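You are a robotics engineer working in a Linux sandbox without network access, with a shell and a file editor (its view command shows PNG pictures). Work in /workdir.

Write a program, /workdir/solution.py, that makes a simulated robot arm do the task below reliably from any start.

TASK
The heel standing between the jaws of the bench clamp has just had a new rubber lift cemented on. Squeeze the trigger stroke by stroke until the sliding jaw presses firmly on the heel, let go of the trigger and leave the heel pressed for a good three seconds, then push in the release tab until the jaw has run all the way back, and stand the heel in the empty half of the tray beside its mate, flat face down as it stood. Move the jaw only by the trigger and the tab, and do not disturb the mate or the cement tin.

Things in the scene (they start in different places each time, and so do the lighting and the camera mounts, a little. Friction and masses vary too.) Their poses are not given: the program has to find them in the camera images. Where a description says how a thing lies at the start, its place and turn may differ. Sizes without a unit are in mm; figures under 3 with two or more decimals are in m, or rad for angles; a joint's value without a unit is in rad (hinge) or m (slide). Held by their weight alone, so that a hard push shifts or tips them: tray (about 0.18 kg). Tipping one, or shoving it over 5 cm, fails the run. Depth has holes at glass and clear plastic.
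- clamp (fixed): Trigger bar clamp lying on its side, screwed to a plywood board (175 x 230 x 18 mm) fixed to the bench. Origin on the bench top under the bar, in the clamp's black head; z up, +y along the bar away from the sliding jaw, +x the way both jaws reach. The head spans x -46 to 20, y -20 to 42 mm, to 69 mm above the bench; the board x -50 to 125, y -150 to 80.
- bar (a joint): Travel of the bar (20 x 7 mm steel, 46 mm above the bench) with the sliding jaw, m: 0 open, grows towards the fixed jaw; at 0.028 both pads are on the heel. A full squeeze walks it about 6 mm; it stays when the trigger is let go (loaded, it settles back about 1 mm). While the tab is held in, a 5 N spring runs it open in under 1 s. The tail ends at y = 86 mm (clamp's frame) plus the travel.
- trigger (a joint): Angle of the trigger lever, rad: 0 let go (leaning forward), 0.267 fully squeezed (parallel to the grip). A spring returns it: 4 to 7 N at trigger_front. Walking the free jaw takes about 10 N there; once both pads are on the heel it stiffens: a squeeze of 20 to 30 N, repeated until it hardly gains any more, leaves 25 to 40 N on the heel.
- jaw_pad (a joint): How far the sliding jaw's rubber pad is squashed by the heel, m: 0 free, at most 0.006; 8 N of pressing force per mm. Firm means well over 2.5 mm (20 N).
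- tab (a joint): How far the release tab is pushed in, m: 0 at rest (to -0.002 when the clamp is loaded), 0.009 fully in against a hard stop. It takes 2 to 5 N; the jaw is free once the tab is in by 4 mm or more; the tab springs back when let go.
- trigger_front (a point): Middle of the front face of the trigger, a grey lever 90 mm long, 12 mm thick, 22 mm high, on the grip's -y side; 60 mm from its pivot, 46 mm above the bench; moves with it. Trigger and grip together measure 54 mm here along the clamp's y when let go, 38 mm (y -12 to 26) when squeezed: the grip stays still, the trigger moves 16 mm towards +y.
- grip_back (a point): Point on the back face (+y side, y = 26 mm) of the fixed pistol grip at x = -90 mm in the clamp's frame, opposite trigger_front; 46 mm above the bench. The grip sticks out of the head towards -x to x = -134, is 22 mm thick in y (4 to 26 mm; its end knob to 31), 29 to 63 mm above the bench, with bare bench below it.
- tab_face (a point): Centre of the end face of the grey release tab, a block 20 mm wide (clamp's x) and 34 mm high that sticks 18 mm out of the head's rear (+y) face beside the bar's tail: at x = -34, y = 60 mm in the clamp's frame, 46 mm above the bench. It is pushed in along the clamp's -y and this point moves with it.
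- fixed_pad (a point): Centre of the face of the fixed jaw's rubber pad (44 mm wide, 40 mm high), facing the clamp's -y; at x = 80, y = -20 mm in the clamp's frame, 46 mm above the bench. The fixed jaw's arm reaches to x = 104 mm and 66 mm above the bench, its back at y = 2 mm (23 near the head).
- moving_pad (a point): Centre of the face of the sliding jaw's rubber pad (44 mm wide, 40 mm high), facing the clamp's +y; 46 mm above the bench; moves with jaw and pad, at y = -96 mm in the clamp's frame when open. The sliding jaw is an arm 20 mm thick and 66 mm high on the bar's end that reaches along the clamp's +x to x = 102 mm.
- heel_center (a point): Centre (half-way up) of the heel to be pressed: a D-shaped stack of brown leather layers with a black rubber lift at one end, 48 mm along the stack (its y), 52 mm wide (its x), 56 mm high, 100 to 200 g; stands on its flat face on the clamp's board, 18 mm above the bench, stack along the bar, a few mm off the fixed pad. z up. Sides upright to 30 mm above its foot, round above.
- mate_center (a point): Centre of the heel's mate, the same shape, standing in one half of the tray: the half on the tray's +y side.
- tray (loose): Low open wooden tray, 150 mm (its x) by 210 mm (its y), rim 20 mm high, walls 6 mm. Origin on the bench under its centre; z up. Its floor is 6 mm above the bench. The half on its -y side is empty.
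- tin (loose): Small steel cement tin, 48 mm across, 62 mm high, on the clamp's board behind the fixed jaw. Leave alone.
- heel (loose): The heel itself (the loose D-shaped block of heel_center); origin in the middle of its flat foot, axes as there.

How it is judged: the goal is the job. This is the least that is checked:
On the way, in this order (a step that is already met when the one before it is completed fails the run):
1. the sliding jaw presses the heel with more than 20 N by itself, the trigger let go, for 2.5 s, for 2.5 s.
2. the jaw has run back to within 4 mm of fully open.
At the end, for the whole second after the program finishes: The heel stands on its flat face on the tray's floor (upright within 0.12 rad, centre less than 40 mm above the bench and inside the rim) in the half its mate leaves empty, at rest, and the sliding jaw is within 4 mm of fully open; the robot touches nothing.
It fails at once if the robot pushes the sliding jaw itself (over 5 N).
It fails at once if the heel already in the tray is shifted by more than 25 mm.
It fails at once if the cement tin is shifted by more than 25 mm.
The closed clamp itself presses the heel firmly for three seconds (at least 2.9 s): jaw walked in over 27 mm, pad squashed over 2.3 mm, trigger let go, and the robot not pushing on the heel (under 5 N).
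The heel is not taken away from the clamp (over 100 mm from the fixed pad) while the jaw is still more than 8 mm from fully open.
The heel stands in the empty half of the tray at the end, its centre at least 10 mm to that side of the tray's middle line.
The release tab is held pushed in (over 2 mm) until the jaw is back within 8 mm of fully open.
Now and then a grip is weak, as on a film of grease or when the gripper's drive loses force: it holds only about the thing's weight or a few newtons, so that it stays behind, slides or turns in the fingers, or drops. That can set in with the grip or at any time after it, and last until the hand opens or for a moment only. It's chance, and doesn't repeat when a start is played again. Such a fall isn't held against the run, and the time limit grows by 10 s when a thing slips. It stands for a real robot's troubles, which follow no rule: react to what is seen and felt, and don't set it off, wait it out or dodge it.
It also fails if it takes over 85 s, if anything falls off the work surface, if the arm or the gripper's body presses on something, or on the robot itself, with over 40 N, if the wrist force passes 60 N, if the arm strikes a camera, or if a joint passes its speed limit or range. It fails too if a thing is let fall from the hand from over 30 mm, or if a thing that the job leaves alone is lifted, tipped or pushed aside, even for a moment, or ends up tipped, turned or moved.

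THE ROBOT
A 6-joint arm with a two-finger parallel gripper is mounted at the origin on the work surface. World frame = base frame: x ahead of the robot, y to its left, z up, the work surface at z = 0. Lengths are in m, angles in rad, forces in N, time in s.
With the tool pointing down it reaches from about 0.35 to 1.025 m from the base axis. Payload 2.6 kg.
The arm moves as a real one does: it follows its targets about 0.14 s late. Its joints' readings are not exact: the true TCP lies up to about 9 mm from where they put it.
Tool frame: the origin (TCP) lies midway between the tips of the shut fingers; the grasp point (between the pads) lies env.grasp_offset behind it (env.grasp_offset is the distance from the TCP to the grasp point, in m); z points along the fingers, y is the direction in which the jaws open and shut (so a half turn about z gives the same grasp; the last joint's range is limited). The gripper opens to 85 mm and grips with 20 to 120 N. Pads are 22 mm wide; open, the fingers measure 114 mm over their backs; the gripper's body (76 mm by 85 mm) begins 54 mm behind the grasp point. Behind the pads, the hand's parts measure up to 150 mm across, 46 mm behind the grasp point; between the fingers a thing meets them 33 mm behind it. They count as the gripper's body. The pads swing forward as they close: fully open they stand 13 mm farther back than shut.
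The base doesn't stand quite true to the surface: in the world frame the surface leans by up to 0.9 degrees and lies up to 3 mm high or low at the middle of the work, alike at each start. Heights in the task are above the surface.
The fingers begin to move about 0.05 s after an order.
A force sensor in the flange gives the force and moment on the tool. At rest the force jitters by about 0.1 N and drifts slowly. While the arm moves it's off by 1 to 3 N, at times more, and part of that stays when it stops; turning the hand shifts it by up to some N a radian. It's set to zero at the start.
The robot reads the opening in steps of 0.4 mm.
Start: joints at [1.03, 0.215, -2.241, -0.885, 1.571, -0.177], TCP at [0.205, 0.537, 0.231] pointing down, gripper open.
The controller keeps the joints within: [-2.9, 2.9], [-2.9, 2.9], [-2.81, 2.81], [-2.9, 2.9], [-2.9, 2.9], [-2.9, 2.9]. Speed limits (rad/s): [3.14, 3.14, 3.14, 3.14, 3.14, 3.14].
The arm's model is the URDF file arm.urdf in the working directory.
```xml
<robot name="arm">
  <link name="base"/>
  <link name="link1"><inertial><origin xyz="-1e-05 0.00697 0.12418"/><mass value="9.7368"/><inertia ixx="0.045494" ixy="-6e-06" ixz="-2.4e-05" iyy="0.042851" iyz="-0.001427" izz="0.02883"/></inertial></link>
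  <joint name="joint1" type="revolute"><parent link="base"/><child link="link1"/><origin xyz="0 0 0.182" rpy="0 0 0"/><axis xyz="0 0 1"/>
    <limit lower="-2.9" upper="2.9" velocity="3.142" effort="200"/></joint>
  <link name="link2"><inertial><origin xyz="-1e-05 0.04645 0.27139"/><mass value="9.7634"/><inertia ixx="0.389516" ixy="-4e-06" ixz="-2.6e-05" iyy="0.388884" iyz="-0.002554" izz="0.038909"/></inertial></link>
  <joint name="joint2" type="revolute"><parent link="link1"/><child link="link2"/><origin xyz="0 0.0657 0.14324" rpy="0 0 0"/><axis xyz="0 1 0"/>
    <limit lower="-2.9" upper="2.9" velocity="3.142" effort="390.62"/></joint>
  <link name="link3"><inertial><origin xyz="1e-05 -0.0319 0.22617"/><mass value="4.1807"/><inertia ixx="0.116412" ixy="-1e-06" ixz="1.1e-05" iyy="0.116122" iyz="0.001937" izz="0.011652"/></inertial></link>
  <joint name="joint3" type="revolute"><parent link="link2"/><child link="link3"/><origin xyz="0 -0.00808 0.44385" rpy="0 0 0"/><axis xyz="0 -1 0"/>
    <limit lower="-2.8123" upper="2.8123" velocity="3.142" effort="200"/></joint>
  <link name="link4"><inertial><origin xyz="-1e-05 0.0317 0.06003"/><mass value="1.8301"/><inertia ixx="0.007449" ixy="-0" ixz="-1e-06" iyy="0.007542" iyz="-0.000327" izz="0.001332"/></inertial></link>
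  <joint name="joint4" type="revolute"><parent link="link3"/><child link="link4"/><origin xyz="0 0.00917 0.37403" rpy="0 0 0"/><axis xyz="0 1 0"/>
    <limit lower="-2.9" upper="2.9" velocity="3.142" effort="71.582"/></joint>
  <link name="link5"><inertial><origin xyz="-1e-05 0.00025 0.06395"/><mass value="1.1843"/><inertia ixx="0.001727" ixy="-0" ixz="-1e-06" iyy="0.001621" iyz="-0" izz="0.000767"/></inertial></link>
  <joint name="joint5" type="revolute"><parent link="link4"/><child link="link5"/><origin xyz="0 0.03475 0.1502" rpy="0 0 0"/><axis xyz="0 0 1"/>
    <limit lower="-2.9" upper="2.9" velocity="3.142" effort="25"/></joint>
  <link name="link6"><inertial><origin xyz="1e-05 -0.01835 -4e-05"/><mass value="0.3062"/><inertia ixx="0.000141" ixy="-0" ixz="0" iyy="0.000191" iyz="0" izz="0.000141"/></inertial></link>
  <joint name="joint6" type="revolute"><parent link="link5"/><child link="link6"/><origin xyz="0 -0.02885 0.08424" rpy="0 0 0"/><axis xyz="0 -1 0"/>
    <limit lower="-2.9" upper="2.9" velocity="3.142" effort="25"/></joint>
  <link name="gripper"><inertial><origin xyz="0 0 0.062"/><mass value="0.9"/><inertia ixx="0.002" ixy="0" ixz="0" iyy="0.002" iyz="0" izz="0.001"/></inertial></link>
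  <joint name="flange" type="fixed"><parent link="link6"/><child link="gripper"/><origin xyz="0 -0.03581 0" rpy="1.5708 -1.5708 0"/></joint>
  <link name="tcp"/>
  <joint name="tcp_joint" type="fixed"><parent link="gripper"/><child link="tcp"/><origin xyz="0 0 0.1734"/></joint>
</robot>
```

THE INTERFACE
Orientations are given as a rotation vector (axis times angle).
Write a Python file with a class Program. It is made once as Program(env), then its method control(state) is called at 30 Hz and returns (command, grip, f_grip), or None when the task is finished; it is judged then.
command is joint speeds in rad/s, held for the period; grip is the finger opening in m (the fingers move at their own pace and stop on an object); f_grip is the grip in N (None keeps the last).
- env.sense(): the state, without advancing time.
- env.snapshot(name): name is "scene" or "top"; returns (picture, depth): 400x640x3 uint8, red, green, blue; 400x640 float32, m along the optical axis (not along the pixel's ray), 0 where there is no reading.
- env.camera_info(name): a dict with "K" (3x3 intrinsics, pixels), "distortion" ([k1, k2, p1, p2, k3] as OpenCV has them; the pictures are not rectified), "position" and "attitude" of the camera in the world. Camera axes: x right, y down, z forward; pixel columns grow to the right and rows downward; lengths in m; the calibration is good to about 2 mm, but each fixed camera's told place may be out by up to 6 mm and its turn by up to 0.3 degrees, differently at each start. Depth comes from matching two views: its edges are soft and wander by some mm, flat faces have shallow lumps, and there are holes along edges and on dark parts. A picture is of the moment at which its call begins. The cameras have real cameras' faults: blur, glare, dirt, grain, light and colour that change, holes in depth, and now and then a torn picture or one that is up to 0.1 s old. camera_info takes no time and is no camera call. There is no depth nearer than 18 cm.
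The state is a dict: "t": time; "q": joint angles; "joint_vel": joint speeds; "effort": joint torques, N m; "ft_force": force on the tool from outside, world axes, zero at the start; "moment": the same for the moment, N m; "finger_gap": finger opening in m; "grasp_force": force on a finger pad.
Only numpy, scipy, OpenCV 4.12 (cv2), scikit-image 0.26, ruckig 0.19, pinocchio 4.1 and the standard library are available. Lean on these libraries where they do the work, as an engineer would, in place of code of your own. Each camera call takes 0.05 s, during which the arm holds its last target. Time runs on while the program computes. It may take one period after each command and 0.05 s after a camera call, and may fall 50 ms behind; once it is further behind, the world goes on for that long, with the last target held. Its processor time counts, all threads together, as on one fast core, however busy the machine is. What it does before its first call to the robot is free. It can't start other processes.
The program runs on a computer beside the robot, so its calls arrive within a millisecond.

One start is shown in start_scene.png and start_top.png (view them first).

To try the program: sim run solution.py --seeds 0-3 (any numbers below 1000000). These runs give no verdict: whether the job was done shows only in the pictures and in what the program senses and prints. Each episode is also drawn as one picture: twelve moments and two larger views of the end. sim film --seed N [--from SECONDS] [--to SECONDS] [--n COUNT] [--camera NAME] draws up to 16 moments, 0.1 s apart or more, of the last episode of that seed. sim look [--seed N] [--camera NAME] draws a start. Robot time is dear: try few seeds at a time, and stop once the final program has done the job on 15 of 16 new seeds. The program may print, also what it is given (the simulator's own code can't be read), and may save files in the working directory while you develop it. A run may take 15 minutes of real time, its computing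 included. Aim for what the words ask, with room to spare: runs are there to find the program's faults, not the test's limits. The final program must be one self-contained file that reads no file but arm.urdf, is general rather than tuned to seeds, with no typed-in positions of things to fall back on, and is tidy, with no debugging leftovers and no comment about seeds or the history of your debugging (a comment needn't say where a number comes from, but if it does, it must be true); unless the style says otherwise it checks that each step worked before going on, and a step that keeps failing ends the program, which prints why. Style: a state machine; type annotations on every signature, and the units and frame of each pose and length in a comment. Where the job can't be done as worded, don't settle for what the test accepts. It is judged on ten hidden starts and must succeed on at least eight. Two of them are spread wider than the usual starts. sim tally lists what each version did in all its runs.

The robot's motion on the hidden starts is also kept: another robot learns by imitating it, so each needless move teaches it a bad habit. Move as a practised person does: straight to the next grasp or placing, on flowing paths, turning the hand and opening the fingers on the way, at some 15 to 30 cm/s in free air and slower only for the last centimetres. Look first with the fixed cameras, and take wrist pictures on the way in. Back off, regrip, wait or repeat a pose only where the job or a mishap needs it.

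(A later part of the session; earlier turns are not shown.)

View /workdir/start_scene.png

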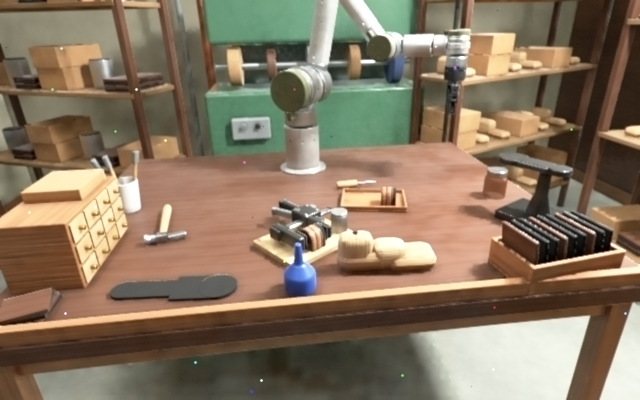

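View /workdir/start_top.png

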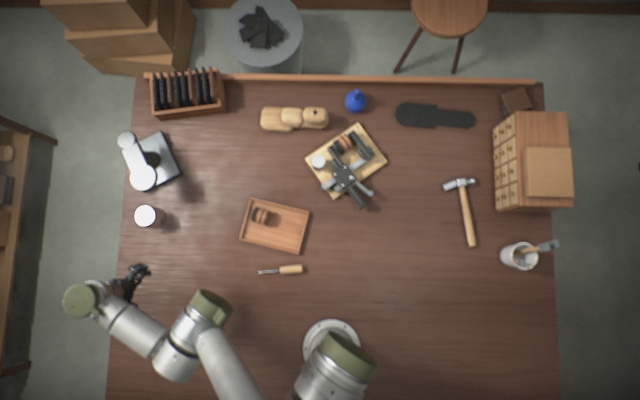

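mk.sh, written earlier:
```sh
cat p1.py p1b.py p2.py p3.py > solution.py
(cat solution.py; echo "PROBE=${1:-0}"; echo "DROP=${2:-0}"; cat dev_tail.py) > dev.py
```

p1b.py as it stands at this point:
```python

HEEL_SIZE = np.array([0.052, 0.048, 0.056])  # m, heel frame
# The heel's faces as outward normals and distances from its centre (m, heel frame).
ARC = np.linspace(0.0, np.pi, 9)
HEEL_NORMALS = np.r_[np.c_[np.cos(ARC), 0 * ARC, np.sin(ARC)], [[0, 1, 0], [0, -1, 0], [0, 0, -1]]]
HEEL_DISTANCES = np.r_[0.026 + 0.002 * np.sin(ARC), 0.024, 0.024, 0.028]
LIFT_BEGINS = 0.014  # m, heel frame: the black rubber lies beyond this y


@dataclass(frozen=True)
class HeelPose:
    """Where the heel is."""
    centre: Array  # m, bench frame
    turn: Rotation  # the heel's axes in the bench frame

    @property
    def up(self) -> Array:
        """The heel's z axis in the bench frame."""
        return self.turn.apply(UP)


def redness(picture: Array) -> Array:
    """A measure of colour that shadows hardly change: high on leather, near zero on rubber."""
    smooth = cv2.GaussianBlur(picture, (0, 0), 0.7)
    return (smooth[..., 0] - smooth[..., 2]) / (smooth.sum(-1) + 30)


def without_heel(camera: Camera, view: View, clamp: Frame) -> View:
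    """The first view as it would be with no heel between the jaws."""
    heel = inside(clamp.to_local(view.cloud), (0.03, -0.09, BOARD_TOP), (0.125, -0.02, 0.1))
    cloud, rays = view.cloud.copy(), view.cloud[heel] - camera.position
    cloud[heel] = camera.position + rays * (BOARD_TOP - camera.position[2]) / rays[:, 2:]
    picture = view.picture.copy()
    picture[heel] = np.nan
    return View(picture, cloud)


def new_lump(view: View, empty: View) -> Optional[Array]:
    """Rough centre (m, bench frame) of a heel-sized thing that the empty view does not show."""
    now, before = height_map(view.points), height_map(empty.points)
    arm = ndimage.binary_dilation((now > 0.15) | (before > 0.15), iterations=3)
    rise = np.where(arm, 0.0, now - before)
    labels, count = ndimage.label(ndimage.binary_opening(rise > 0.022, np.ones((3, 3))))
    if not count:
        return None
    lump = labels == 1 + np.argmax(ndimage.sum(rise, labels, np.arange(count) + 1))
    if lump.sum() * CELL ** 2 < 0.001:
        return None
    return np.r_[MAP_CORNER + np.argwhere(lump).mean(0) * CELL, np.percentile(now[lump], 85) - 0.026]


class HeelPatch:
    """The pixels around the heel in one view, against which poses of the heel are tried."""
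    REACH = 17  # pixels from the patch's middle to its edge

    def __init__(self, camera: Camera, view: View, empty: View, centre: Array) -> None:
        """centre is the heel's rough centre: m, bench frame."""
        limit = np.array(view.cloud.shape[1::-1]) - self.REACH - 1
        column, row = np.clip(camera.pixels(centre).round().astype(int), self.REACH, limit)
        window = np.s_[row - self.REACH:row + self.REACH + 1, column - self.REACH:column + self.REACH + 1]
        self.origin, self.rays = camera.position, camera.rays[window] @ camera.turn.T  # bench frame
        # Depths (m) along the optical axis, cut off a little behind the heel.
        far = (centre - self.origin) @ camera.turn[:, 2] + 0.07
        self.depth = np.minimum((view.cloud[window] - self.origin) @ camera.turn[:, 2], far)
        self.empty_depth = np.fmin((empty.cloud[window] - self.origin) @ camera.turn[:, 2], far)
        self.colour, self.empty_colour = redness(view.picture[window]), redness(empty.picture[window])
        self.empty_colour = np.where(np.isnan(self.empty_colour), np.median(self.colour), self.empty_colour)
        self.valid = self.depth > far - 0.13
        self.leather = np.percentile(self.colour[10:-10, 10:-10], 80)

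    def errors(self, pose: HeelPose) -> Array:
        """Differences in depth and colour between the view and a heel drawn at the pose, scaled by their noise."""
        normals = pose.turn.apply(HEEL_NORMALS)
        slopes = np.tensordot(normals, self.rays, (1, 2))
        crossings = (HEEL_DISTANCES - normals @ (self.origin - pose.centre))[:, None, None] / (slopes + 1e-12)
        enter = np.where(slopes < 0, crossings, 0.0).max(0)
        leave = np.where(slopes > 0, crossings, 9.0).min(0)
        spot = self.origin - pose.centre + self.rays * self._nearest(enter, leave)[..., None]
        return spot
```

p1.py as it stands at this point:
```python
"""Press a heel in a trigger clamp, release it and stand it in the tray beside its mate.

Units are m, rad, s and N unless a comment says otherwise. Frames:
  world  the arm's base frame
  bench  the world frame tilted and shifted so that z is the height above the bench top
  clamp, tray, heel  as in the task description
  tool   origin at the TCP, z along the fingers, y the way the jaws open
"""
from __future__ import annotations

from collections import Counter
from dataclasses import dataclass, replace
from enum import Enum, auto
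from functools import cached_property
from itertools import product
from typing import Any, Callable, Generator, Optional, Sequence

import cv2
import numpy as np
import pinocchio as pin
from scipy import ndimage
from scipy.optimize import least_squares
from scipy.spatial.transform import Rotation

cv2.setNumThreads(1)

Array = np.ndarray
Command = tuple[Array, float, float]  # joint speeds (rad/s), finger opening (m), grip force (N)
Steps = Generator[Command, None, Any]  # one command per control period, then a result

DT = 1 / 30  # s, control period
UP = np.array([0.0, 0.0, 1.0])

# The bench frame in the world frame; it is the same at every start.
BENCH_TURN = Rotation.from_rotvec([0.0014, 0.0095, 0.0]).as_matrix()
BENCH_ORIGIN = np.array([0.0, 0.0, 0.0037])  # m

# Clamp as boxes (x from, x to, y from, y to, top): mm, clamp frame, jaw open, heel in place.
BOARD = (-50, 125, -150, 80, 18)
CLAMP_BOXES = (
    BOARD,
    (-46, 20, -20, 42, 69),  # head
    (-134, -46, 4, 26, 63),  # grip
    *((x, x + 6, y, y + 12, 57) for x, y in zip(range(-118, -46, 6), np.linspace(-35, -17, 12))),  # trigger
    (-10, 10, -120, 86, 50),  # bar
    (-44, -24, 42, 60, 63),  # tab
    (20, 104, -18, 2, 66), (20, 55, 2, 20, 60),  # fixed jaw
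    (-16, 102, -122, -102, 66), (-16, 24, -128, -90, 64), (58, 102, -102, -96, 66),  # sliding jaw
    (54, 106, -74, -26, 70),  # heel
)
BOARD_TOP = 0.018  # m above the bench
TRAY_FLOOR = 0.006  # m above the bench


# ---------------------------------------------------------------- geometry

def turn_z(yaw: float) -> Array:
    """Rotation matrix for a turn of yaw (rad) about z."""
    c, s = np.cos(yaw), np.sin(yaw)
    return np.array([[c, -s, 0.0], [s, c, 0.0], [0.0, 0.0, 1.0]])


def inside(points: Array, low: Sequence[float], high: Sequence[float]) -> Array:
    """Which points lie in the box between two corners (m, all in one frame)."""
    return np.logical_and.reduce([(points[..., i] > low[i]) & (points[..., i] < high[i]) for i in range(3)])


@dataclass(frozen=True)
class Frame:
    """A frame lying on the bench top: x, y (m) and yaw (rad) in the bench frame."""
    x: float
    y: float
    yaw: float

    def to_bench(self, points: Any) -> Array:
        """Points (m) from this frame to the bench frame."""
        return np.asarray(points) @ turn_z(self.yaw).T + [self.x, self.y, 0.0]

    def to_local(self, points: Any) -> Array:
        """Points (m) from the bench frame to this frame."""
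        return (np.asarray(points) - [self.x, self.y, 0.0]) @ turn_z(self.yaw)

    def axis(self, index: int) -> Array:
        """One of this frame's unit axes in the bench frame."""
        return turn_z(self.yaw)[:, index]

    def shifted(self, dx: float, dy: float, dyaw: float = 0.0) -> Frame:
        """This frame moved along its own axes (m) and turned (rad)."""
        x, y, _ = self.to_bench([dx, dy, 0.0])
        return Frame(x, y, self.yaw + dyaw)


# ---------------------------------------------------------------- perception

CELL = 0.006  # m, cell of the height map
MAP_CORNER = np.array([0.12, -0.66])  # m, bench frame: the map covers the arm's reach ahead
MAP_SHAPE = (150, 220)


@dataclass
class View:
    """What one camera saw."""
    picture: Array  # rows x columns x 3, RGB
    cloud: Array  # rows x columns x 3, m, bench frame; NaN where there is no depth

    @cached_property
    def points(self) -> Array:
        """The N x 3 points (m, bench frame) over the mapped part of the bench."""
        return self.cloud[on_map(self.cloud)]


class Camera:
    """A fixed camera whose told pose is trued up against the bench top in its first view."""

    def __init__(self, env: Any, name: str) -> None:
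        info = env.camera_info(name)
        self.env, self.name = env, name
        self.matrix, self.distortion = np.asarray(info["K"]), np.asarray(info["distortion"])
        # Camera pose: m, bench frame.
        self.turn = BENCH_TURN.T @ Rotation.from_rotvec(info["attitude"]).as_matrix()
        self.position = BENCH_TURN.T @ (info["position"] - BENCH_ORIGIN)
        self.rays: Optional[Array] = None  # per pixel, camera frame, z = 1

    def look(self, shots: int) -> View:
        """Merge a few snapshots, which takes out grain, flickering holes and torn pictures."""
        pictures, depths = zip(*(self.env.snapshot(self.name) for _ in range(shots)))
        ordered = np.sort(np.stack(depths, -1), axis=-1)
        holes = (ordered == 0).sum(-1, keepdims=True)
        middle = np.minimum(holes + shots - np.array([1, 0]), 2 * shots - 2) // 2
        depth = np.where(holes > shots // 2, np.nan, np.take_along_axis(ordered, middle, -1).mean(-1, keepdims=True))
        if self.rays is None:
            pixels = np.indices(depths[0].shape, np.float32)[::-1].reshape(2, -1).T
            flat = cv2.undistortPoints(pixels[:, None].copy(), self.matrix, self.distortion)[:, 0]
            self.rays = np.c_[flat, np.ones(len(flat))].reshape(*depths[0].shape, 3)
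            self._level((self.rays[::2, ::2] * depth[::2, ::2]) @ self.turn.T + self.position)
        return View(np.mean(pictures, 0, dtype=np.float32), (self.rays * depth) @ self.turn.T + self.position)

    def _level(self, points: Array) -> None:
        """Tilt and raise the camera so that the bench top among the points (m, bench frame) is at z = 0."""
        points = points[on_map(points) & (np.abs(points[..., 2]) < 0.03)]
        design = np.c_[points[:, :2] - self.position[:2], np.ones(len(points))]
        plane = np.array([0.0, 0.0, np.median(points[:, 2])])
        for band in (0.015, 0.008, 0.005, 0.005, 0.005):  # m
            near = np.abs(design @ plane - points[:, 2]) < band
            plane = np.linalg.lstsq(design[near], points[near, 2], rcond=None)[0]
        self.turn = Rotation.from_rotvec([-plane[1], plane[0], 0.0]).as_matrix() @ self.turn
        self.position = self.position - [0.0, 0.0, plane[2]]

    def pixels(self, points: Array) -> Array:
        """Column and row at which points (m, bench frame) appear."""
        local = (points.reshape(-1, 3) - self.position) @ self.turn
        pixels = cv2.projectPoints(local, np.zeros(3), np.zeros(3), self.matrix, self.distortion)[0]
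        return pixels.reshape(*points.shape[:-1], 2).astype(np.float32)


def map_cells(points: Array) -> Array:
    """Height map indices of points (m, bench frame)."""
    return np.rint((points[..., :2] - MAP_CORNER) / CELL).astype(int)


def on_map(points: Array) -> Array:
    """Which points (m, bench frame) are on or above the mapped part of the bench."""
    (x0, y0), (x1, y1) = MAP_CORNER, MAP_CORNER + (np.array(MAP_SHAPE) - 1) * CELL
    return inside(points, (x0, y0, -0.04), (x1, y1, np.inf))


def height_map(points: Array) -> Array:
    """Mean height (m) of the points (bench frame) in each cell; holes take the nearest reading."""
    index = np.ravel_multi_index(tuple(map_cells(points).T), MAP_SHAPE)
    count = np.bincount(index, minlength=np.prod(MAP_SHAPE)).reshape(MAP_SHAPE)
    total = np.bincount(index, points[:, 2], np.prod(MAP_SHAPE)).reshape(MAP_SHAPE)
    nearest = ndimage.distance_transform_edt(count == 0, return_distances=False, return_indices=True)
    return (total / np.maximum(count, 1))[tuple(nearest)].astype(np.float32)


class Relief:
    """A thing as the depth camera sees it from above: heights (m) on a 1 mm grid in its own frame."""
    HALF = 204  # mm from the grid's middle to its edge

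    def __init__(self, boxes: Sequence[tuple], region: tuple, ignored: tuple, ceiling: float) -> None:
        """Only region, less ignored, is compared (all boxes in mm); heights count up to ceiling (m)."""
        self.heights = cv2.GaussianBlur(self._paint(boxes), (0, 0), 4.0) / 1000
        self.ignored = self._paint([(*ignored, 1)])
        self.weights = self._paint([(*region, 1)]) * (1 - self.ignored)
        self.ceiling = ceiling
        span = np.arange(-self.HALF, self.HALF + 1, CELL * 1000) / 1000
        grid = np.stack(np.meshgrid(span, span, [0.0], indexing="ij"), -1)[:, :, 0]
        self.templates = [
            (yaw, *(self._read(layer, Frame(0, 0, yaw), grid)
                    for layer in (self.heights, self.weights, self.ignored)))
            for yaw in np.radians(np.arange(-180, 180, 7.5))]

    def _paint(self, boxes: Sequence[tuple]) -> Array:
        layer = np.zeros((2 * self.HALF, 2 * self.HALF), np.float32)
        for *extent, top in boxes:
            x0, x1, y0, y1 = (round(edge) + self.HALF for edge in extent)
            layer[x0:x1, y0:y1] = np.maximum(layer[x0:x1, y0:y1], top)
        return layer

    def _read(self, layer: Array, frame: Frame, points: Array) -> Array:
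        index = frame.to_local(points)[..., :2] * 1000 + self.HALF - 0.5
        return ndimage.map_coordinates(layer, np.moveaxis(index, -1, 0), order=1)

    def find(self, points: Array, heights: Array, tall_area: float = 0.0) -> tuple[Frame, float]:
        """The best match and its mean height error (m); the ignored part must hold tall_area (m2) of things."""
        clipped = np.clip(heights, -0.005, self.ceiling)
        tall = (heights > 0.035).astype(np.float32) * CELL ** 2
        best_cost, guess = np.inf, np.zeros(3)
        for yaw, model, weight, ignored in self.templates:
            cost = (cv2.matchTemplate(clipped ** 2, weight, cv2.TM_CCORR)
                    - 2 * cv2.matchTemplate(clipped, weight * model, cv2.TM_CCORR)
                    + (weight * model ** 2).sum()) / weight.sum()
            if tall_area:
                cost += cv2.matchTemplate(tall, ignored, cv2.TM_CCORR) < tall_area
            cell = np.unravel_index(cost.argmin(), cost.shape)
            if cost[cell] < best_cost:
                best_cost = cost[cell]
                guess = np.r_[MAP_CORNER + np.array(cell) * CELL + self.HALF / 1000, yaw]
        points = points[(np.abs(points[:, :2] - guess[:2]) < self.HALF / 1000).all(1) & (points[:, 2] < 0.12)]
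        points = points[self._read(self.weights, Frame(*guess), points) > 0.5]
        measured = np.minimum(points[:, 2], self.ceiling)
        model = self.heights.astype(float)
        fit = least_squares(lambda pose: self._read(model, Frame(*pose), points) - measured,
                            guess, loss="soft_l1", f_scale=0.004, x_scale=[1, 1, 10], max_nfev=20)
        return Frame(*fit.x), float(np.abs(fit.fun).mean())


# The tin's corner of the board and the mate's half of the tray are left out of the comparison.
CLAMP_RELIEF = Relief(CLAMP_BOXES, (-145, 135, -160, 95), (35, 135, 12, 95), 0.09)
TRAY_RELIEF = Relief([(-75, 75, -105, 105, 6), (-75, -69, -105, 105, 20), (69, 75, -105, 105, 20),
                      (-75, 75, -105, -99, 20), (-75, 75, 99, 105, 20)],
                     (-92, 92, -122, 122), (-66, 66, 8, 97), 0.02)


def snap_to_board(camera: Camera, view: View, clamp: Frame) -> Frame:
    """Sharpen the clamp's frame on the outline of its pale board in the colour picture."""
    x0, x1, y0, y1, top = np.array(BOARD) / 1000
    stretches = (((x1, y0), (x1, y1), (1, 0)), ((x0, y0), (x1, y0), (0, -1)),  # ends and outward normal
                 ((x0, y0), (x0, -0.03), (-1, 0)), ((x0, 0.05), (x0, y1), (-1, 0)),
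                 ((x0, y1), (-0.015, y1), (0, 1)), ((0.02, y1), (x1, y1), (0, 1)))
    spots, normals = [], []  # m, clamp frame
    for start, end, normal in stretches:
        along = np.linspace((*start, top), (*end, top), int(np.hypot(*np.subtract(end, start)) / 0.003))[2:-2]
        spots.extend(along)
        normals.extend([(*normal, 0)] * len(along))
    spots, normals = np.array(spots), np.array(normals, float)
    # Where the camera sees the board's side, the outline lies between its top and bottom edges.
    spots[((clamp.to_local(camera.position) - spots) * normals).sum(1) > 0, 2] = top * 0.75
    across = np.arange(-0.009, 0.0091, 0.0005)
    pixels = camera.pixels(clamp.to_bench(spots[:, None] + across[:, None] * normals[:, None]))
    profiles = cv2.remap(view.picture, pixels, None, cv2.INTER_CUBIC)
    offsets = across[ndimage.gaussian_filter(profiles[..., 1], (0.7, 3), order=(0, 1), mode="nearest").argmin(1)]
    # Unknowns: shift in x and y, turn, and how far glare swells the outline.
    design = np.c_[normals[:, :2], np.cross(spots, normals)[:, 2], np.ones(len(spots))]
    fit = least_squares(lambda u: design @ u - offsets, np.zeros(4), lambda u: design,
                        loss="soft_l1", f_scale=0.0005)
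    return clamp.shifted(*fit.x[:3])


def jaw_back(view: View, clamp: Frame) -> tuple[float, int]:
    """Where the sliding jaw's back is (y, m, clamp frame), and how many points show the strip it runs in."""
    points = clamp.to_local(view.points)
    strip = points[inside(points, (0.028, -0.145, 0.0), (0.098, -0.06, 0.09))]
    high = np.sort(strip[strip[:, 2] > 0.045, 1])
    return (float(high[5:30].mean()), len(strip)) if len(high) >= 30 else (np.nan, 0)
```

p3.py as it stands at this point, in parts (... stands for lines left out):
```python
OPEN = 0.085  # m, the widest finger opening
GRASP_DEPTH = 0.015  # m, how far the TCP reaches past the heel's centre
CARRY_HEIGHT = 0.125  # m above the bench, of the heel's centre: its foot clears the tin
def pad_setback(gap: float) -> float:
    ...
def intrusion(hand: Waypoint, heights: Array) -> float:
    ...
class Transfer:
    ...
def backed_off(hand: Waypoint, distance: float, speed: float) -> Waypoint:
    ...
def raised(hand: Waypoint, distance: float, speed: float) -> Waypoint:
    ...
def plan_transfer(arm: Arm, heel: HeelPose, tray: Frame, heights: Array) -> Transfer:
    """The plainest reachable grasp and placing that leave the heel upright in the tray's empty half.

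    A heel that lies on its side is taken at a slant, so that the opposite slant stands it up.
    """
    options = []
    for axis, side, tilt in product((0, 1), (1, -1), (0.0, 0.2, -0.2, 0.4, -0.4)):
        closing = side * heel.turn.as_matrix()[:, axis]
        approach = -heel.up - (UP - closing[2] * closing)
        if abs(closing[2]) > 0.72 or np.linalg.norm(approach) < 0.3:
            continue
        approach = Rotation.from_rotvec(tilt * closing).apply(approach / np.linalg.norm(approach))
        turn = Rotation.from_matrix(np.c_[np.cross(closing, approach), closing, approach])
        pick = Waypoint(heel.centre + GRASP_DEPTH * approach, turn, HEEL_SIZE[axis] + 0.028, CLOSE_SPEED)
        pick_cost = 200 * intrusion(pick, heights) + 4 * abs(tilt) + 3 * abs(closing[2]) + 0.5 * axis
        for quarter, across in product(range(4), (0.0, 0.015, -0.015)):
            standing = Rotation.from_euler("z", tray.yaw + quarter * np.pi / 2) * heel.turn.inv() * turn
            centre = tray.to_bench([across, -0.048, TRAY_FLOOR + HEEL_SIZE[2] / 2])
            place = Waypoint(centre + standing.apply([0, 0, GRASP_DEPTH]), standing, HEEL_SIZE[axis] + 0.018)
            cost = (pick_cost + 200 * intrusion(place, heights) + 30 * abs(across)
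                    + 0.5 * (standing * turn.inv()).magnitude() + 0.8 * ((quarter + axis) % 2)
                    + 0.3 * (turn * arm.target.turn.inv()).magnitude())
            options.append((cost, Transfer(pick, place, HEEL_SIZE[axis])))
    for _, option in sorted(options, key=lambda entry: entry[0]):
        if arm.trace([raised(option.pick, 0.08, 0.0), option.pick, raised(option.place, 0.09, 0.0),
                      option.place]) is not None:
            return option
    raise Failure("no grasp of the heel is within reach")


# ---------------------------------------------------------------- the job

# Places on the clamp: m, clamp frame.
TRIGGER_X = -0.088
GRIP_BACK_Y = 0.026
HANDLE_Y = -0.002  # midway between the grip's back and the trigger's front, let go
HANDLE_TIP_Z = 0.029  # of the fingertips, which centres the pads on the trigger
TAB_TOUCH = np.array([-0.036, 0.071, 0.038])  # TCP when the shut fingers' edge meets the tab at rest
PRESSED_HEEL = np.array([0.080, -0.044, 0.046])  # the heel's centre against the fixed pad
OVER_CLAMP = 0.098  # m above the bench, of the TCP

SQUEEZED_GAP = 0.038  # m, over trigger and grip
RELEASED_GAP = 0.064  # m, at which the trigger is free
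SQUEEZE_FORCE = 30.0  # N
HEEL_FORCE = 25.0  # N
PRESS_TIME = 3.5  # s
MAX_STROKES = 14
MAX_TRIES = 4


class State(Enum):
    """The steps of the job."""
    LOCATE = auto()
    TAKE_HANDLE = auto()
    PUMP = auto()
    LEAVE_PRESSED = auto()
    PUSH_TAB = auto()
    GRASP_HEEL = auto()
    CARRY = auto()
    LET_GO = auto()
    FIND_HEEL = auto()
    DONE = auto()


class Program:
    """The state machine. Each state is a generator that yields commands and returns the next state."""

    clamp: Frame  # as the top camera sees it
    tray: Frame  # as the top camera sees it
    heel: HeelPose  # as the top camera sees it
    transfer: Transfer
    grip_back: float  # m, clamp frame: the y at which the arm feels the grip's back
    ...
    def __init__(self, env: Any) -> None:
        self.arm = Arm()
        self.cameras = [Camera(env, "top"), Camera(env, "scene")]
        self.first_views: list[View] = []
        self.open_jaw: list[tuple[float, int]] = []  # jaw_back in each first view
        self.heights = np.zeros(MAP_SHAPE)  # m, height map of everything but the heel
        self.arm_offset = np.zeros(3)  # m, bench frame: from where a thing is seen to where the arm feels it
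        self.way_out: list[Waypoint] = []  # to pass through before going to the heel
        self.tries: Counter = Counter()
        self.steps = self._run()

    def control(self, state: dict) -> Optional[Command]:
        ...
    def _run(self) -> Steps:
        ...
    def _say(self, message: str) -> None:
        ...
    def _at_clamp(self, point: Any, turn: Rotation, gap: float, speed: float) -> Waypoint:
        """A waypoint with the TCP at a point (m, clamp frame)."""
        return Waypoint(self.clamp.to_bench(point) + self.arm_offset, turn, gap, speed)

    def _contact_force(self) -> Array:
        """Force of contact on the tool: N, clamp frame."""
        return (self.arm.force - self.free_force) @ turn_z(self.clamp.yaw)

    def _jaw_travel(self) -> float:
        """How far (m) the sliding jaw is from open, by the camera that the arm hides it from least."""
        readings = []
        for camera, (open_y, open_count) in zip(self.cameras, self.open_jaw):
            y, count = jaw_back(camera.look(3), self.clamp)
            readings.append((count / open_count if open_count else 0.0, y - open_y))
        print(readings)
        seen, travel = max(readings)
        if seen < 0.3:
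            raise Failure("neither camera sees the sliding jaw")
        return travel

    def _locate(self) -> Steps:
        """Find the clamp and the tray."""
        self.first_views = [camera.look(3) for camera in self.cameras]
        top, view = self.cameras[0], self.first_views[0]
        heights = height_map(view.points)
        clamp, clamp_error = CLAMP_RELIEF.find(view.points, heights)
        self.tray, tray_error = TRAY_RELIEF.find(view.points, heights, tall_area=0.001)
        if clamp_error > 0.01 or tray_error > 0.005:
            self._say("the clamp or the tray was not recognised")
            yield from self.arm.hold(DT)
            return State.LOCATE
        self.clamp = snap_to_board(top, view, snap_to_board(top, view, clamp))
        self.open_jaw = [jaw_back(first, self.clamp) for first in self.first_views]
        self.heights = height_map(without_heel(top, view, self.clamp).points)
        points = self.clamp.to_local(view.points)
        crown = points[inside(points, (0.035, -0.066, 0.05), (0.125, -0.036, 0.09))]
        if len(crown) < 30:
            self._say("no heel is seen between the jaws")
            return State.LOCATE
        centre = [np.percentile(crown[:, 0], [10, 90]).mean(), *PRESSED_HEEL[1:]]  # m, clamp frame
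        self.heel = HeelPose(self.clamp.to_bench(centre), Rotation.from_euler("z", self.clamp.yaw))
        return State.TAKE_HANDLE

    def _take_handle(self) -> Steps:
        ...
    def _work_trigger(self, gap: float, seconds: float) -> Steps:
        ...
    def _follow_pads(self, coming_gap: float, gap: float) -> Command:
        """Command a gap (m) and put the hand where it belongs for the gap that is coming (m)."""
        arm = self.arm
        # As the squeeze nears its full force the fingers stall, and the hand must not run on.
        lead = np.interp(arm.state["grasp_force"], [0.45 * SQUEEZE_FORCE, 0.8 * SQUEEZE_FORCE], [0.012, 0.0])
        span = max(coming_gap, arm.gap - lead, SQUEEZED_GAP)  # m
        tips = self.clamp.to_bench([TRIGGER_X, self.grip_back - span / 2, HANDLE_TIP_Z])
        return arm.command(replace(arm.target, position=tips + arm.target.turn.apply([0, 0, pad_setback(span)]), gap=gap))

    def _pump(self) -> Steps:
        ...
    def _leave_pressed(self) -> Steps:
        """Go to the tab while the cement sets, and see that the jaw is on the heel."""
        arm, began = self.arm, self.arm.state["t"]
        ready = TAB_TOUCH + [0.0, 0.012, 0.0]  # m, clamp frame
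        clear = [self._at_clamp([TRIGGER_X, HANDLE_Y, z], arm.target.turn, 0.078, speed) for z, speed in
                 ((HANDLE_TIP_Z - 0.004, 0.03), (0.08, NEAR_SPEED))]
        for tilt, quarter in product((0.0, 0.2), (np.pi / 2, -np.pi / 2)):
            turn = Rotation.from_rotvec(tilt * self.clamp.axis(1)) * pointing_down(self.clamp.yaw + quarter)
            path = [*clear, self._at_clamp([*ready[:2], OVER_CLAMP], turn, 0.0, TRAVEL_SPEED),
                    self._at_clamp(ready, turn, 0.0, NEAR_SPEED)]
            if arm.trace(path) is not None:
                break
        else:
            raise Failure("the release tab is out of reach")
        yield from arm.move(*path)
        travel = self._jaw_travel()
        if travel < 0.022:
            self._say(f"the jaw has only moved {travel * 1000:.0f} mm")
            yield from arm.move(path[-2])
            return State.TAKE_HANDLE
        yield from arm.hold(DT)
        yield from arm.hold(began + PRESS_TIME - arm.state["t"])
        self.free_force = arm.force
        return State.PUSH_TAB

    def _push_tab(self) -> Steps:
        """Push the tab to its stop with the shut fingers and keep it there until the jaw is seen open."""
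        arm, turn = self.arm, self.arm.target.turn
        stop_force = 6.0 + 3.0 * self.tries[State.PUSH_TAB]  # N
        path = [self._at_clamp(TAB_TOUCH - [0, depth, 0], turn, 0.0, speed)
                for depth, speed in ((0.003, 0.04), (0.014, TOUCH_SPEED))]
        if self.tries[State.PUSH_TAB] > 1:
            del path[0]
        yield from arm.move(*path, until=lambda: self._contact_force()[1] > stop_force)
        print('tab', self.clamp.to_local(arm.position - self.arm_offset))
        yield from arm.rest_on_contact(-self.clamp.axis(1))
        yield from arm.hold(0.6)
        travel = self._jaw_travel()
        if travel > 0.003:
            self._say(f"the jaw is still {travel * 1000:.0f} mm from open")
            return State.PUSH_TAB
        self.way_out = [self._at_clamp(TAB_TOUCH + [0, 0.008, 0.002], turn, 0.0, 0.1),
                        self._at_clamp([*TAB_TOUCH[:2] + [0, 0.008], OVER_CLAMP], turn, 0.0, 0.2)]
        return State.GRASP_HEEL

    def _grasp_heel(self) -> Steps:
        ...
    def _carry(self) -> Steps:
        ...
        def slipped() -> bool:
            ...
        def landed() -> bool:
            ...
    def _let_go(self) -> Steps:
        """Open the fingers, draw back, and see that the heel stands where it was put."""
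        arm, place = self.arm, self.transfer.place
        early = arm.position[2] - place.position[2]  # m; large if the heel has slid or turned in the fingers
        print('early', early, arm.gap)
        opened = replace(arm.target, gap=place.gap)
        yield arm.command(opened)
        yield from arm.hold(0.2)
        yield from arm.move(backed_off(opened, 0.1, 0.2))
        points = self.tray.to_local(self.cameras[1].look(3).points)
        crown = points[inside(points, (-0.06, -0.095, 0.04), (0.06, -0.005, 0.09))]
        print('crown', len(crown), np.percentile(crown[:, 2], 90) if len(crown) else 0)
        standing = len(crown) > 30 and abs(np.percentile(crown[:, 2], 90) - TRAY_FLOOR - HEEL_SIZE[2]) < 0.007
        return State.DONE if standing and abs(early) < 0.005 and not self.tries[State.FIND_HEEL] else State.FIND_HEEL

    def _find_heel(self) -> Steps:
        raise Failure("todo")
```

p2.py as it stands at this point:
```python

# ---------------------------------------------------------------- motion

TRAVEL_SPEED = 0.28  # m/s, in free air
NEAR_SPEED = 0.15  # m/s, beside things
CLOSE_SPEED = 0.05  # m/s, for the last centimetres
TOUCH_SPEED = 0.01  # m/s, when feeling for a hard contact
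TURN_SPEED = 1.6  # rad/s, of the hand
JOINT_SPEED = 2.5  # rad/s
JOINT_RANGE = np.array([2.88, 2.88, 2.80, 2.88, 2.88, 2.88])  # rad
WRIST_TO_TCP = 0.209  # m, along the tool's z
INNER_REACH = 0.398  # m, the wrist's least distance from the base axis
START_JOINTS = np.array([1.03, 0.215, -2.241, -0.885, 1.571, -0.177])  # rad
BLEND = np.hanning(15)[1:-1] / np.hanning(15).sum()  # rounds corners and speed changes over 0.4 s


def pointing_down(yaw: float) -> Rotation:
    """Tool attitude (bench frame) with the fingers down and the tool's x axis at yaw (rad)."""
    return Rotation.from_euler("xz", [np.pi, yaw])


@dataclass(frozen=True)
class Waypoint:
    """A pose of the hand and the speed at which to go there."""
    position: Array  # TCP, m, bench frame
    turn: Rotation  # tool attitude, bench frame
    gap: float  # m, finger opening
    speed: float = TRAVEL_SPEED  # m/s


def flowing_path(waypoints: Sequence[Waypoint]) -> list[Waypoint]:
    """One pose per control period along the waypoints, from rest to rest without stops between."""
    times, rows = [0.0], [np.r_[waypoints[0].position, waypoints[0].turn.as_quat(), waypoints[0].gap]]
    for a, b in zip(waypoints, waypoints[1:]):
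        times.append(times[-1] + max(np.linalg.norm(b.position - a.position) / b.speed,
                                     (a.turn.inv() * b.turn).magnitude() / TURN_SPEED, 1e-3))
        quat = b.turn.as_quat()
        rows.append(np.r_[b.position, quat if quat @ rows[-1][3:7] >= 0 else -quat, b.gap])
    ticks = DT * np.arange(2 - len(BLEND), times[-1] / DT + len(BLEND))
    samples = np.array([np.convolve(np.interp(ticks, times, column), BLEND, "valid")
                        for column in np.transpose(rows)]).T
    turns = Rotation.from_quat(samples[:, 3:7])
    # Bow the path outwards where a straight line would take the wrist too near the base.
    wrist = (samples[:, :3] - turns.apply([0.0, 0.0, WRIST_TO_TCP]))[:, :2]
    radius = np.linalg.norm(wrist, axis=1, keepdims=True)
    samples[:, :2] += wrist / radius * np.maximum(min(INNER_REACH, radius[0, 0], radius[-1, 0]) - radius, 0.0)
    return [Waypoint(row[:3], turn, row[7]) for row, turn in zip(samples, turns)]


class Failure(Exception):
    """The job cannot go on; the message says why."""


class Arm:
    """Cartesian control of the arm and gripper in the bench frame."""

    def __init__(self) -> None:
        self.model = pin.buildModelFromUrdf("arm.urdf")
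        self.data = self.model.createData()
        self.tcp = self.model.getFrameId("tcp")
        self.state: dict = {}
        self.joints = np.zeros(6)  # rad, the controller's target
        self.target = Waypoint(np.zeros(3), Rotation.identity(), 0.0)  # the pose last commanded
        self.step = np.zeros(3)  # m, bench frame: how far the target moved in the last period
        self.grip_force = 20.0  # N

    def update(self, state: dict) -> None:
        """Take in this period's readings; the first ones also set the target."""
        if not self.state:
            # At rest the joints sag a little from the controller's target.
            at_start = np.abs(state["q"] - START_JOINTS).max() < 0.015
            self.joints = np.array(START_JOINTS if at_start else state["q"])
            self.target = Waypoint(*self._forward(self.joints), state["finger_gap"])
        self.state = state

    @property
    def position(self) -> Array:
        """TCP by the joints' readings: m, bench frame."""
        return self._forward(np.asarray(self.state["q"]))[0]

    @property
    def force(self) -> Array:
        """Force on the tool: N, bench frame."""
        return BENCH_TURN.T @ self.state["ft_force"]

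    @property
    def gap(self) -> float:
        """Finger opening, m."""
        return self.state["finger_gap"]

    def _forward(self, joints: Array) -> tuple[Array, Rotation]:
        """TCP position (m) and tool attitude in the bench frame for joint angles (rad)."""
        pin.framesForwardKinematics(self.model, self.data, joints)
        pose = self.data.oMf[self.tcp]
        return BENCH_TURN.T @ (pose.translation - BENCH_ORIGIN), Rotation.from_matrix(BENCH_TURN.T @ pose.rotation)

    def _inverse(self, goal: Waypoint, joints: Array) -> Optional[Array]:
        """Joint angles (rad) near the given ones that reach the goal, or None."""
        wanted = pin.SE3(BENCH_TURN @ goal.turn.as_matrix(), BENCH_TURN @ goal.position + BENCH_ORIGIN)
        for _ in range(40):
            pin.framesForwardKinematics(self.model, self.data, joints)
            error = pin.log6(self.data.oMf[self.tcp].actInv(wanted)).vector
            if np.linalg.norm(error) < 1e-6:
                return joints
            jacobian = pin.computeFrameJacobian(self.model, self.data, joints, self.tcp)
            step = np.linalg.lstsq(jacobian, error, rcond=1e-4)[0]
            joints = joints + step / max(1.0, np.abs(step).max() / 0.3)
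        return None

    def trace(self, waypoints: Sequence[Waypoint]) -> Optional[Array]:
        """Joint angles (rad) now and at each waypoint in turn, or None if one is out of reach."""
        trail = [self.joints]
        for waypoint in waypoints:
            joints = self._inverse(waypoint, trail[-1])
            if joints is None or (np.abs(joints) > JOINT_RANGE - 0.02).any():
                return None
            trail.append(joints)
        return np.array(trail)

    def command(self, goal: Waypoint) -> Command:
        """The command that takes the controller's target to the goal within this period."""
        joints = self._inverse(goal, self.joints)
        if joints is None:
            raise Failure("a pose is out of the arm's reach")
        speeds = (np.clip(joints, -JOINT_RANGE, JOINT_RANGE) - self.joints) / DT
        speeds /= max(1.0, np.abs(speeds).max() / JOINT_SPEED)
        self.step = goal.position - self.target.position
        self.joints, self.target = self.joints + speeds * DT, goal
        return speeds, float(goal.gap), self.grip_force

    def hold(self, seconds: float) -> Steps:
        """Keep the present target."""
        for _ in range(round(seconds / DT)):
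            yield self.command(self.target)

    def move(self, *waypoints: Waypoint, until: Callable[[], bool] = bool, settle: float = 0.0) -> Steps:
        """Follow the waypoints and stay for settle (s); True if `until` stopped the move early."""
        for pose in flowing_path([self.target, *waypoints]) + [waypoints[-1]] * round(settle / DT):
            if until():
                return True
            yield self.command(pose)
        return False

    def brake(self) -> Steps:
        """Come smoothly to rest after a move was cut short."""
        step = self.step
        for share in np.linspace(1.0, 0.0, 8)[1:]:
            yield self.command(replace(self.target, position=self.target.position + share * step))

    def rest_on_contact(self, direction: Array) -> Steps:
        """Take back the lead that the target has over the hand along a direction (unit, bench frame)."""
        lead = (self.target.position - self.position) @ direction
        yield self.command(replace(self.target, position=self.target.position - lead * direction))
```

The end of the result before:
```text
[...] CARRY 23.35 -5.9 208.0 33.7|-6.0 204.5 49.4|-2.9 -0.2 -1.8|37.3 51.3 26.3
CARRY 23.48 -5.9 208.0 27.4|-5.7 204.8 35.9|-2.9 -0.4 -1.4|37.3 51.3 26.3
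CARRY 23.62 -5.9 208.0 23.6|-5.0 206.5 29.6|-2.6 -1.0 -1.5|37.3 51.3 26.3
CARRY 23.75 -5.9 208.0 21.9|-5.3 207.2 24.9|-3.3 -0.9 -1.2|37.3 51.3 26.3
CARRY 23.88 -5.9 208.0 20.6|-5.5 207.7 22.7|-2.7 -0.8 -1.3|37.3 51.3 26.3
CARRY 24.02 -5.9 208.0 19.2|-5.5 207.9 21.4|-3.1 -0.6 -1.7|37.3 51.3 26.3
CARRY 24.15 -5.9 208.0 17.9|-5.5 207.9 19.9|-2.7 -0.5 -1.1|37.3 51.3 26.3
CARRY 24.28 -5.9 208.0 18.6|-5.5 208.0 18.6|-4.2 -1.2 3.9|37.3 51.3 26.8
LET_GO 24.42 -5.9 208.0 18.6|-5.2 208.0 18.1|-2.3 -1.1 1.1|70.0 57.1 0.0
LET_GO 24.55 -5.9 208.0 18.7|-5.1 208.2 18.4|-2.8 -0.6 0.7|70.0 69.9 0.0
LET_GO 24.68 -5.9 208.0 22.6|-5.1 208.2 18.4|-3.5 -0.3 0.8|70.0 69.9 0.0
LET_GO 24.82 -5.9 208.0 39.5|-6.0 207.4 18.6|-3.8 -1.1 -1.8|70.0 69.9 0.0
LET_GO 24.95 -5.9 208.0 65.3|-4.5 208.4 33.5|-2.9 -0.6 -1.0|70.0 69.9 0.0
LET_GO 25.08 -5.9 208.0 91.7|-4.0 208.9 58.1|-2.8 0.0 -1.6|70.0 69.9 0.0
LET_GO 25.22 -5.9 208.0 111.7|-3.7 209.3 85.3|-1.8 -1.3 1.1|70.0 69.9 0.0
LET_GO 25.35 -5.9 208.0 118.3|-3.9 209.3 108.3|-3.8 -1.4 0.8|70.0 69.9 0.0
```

```bash
cd /workdir; python3 - <<'E'
s=open('p1b.py').read()
a=s.index("        spot = self.origin")
s=s[:a]+'''        hit = (enter < leave) & (enter < self.empty_depth + 0.01)
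        along = (self.origin - pose.centre + self.rays * enter[..., None]) @ normals[-3]  # m, heel's y
        depth = cv2.GaussianBlur(np.where(hit, enter, self.empty_depth), (0, 0), 1.1)
        colour = cv2.GaussianBlur(np.where(hit, self.leather * (along < LIFT_BEGINS), self.empty_colour), (0, 0), 1.1)
        return np.r_[(depth - self.depth)[self.valid] / 0.004, (colour - self.colour)[self.valid] / 0.04]


def fit_heel(patches: Sequence[HeelPatch], centre: Array) -> HeelPose:
    """The heel's pose from the top and the scene camera's patches around its rough centre (m, bench frame)."""
    # Unknowns: centre (m), turn from the guess (rad), and the scene camera's offset in x and y (m).
    steps = np.array([0.002] * 3 + [0.09] * 3 + [0.002] * 2)

    def errors(u: Array, guess: Rotation) -> Array:
        turn = Rotation.from_rotvec(u[3:6]) * guess
        return np.r_[patches[0].errors(HeelPose(u[:3], turn)),
                     0.7 * patches[1].errors(HeelPose(u[:3] + [*u[6:], 0.0], turn)), u[3:6] / 0.1, u[6:] / 0.004]

    def slopes(u: Array, guess: Rotation) -> Array:
        return np.transpose([errors(u + d, guess) - errors(u - d, guess) for d in np.diag(steps)]) / (2 * steps)

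    def refine(u: Array, guess: Rotation) -> tuple[float, Array, Rotation]:
        fit = least_squares(errors, u, slopes, args=(guess,), loss="soft_l1", x_scale=steps, max_nfev=5)
        return fit.cost, fit.x, Rotation.from_rotvec(fit.x[3:6]) * guess

    resting = [Rotation.from_euler("xy", tip, degrees=True) for tip in ((0, 0), (90, 0), (-90, 0), (0, 90), (0, -90))]
    guesses = [Rotation.from_euler("z", yaw, degrees=True) * rest for rest in resting for yaw in range(0, 360, 30)]
    start = refine(np.r_[centre, np.zeros(5)], guesses[0])[1] * [1, 1, 1, 0, 0, 0, 1, 1]
    guesses.sort(key=lambda guess: np.sqrt(1 + errors(start, guess) ** 2).sum())
    fits = [refine(start, guess) for guess in guesses[:4]]
    # Its outline is nearly square, so also try the best fit rolled about the stack.
    _, best, turn = min(fits, key=lambda fit: fit[0])
    fits += [refine(best * [1, 1, 1, 0, 0, 0, 1, 1], turn * Rotation.from_euler("y", roll, degrees=True))
             for roll in (0, 90, 180, 270)]
    print([(round(c), t.as_matrix()[2].round(1)) for c, _, t in fits])
    _, best, turn = min(fits, key=lambda fit: fit[0])
    # A heel that is nearly flat on one of its faces is taken to rest on it.
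    axes = turn.as_matrix()
    vertical = axes[:, np.abs(axes[2]).argmax()]
    if abs(vertical[2]) > np.cos(0.2):
        turn = Rotation.align_vectors(UP, vertical * np.sign(vertical[2]))[0] * turn
    return HeelPose(best[:3], turn)

'''
open('p1b.py','w').write(s)

s=open('p1.py').read()
s=s.replace("0.0, 0.0037]","0.0, -0.001]")
open('p1.py','w').write(s)

s=open('p3.py').read()
s=s.replace("HEEL_SIZE[axis] + 0.028","HEEL_SIZE[axis] + 0.03").replace("SQUEEZE_FORCE = 30.0","SQUEEZE_FORCE = 27.0")
s=s.replace("[0.45 * SQUEEZE_FORCE, 0.8 * SQUEEZE_FORCE], [0.012, 0.0]","[0.7 * SQUEEZE_FORCE, 0.95 * SQUEEZE_FORCE], [0.016, 0.0]")
s=s.replace("self.grip_back - span / 2, HANDLE","self.grip_back + PAD_PLAY - span / 2, HANDLE").replace("SQUEEZE_FORCE = 27","PAD_PLAY = 0.0008  # m, by which the rear pad is aimed short of the grip, so that the wrist stays unloaded\nSQUEEZE_FORCE = 27")
a=s.index("    def _jaw_travel");b=s.index("    def _locate")
s=s[:a]+'''    def _see_jaw(self) -> Array:
        """jaw_back by each camera, one row each."""
        return np.array([jaw_back(camera.look(3), self.clamp) for camera in self.cameras])

'''+s[b:]
s=s.replace("        self.open_jaw: list[tuple[float, int]] = []  # jaw_back in each first view\n","")
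s=s.replace("    grip_back: float","    first_jaw: Array  # jaw_back by each camera at the start\n    closed_jaw: Array  # the same with the heel pressed\n    grip_back: float")
s=s.replace("self.open_jaw = [jaw_back(first, self.clamp) for first in self.first_views]","self.first_jaw = np.array([jaw_back(first, self.clamp) for first in self.first_views])")
s=s.replace('''        travel = self._jaw_travel()
        if travel < 0.022:''','''        self.closed_jaw = self._see_jaw()
        travel = self.first_jaw[0, 0] - OPEN_JAW_BACK + jaw_shift(self.first_jaw, self.closed_jaw)
        print(self.first_jaw.ravel().round(4), self.closed_jaw.ravel().round(4), travel)
        if travel < 0.022:''').replace("PRESSED_HEEL = ","OPEN_JAW_BACK = -0.121\nPRESSED_HEEL = ")
s=s.replace('''        travel = self._jaw_travel()
        if travel > 0.003:
            self._say(f"the jaw is still {travel * 1000:.0f} mm from open")
            return State.PUSH_TAB
''','''        run_back = -jaw_shift(self.closed_jaw, self._see_jaw())
        self._say(f"the jaw has run back {run_back * 1000:.0f} mm")
        # With the tab felt at its stop for this long, the camera only has to confirm it coarsely.
        if run_back < (0.024 if at_stop else 0.029):
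            return State.PUSH_TAB
''').replace("        yield from arm.move(*path, until=lambda: self._contact","        at_stop = yield from arm.move(*path, until=lambda: self._contact")
a=s.index("    def _find_heel")
s=s[:a]+'''    def _find_heel(self) -> Steps:
        """Swing the arm out of the top camera's view and see where and how the heel lies."""
        arm, start = self.arm, self.arm.target
        start = replace(start, gap=max(start.gap, self.transfer.place.gap))
        yield arm.command(start)
        bearing = np.arctan2(start.position[1], start.position[0])  # rad, from the base
        x_axis = np.cross(start.turn.apply([0.0, 1.0, 0.0]), -UP)
        path = [backed_off(start, max(0.14 - start.position[2], 0.01), 0.2)]
        for swing in (0.55, 0.9, -0.9):  # rad
            angle = np.clip(bearing + swing, -1.0, 1.2)
            aside = np.array([0.5 * np.cos(angle), 0.5 * np.sin(angle), 0.22])  # m, bench frame
            turn = pointing_down(np.arctan2(x_axis[1], x_axis[0]) + angle - bearing)
            yield from arm.move(*path, Waypoint(aside, turn, OPEN), settle=0.1)
            path = []
            views = [camera.look(4) for camera in self.cameras]
            centre = new_lump(views[0], self.empty_views[0])
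            if centre is not None:
                break
        else:
            raise Failure("the heel is nowhere to be seen")
        self.heel = fit_heel([HeelPatch(*sight, centre) for sight in zip(self.cameras, views, self.empty_views)], centre)
        in_tray = self.tray.to_local(self.heel.centre)
        print('heel', in_tray.round(3), self.clamp.to_local(self.heel.centre).round(3), self.heel.turn.as_matrix().round(2).tolist())
        if self.heel.up[2] > 0.99 and inside(in_tray, (-0.046, -0.078, 0.0), (0.046, -0.02, 0.042)):
            return State.DONE
        self._say("the heel is found " + ("standing" if self.heel.up[2] > 0.9 else "fallen over"))
        return State.GRASP_HEEL
'''
s=s.replace("        self.first_views: list[View] = []\n","        self.empty_views: list[View] = []  # the scene without the heel, by each camera\n").replace("self.first_views","views")
s=s.replace("        self.heights = height_map(without_heel(top, view, self.clamp).points)\n","        self.empty_views = [without_heel(*sight, self.clamp) for sight in zip(self.cameras, views)]\n        self.heights = height_map(self.empty_views[0].points)\n")
s=s.replace("abs(np.percentile(crown[:, 2], 90) - TRAY_FLOOR - HEEL_SIZE[2]) < 0.007","0.05 < np.percentile(crown[:, 2], 90) < 0.07")
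open('p3.py','w').write(s)

s=open('p2.py').read()
F='''class Failure(Exception):
    """The job cannot go on; the message says why."""


'''
s=s.replace(F,''); open('p2.py','w').write(s)
s=open('p1.py').read()
s=s.replace("# ---------------------------------------------------------------- geometry",F+"# ---------------------------------------------------------------- geometry")
s+='''
def jaw_shift(before: Array, after: Array) -> float:
    """How far (m, clamp's y) the jaw moved between two sets of jaw_back, by the cameras that saw it well."""
    share = np.minimum(before[:, 1], after[:, 1]) / np.maximum(np.maximum(before[:, 1], after[:, 1]), 1)
    if share.max() < 0.2:
        raise Failure("neither camera sees the sliding jaw")
    print('shift', (after - before)[:, 0].round(4), share.round(2))
    return float((after - before)[share > 0.8 * share.max(), 0].mean())

'''
open('p1.py','w').write(s)
E
sh mk.sh 1; sim run dev.py --seeds 1-3
```

```text
seed 1: ran (37.38 s, 0.17 s of it while the program computed)
  peaks (forces smoothed over 0.04 s; joint_speed as a share of its limit): {'wrist_N': 43.9, 'joint_speed': 0.46}
  printed:
    1 0.037828 23.019154518842697 [-10.7  19.   35.4] 0.022345284312982903
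    2 0.037828 24.534172117710114 [-3.1 14.9 27.4] 0.022039713046049354
    3 0.037828 25.452622175216675 [-2.9 11.8 25.5] 0.022287140985424253
    4 0.039372 24.291377663612366 [-2.6  7.6 20.9] 0.022286657238962154
    5 0.044776 25.30164672061801 [ 0.2  2.2 15.6] 0.02217773117461962
    6 0.045934 25.78640716150403 [ 0.6  0.2 11.5] 0.022078006766149634
    7 0.04632 25.632194839417934 [ 1.2 -1.3 10.2] 0.022106401328836133
     13.1 s  the trigger gains no more after 7 strokes
    shift [0.0206 0.0261] [0.98 0.91]
    [-1.136e-01  4.300e+02 -1.185e-01  4.480e+02] [-9.30e-02  4.23e+02 -9.24e-02  4.09e+02] 0.030749482122446492
    tab [-0.036155    0.06168713  0.03769348]
    shift [-0.0276 -0.0321] [0.97 0.88]
     18.7 s  the jaw has run back 30 mm
    early 0.00018791365009531574 0.051338
    crown 167 0.05591044204770953
     26.7 s  done: the heel stands in the tray
    board z (18) True [ 60.  -55.4  16.3]
    bar x (~22) True [ 21.8 -55.4  36.2]
    key 313127 [ 0.502 -0.166  0.154  0.548  0.4   -0.021]
seed 2: ran (37.27 s, 0.28 s of it while the program computed)
  peaks (forces smoothed over 0.04 s; joint_speed as a share of its limit): {'wrist_N': 25.85, 'joint_speed': 0.49}
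  printed:
    1 0.037828 25.27792453765869 [-13.5   3.8  19.9] 0.023601864738936863
    2 0.037442 29.640178084373474 [9.2 9.1 2.6] 0.02354862477724693
    3 0.037442 28.223901987075806 [4.3 8.1 6.7] 0.023365179240807287
    4 0.043232 26.51906294748187 [4.1 4.5 5.6] 0.023359949131840613
    5 0.045934 26.020197719335556 [4.5 0.2 4.2] 0.023342956041945914
    6 0.045934 25.53092060610652 [ 2.8 -1.2  6.1] 0.023426341987135696
     12.0 s  the trigger gains no more after 6 strokes
    shift [0.022  0.0183] [0.97 0.8 ]
    [-1.082e-01  4.480e+02 -1.086e-01  2.060e+02] [-8.61e-02  4.33e+02 -9.03e-02  1.65e+02] 0.033018828194063966
    tab [-0.03622592  0.06151611  0.03732482]
    shift [-0.0338 -0.0282] [0.99 0.59]
     17.6 s  the jaw has run back 34 mm
    early 0.002176404124334657 0.051338
    crown 118 0.05592213254334222
     25.8 s  done: the heel stands in the tray
    board z (18) True [ 60.3 -55.3  15.9]
    bar x (~22) True [ 16.6 -55.4  36.2]
    key 324606 [ 0.57  -0.203 -0.668  0.402  0.358  0.087]
seed 3: ran (36.97 s, 0.22 s of it while the program computed)
  peaks (forces smoothed over 0.04 s; joint_speed as a share of its limit): {'wrist_N': 36.81, 'joint_speed': 0.47}
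  printed:
    1 0.037442 26.25858038663864 [-19.   11.5  23.1] 0.024311534367191082
    2 0.037442 27.56790339946747 [-14.2  10.2  13.5] 0.024084936208789723
    3 0.037442 26.875155866146088 [-14.3   9.   13.2] 0.024103838294844283
    4 0.04246 26.116230888292193 [-13.5   4.9   8.6] 0.02410537465951456
    5 0.044776 26.849447786808014 [-13.    0.7   7.1] 0.024204526163279814
    6 0.045934 26.75760554149747 [-11.5  -1.2   4.9] 0.024067063392545322
    7 0.045934 26.798176243901253 [-11.4  -2.5   3.6] 0.024226130904723718
     12.8 s  the trigger gains no more after 7 strokes
    shift [0.0192 0.0222] [1.   0.97]
    [-1.085e-01  4.600e+02 -1.091e-01  2.640e+02] [-8.93e-02  4.62e+02 -8.69e-02  2.73e+02] 0.03321290096865365
    tab [-0.03473885  0.06144731  0.03864627]
    shift [-0.0293 -0.0311] [1.   0.85]
     18.4 s  the jaw has run back 30 mm
    early 0.000922184114591957 0.051338
    crown 159 0.06112226408102108
     26.2 s  done: the heel stands in the tray
    board z (18) True [ 60.1 -55.4  16.5]
    bar x (~22) True [ 18.6 -55.4  36.2]
    key 337644 [ 0.518 -0.112 -0.159  0.432  0.359  0.275]
seed 1 drawn, picture: /workdir/pics/film_12_1.png
seed 2 drawn, picture: /workdir/pics/film_12_2.png
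seed 3 drawn, picture: /workdir/pics/film_12_3.png
3 run
```

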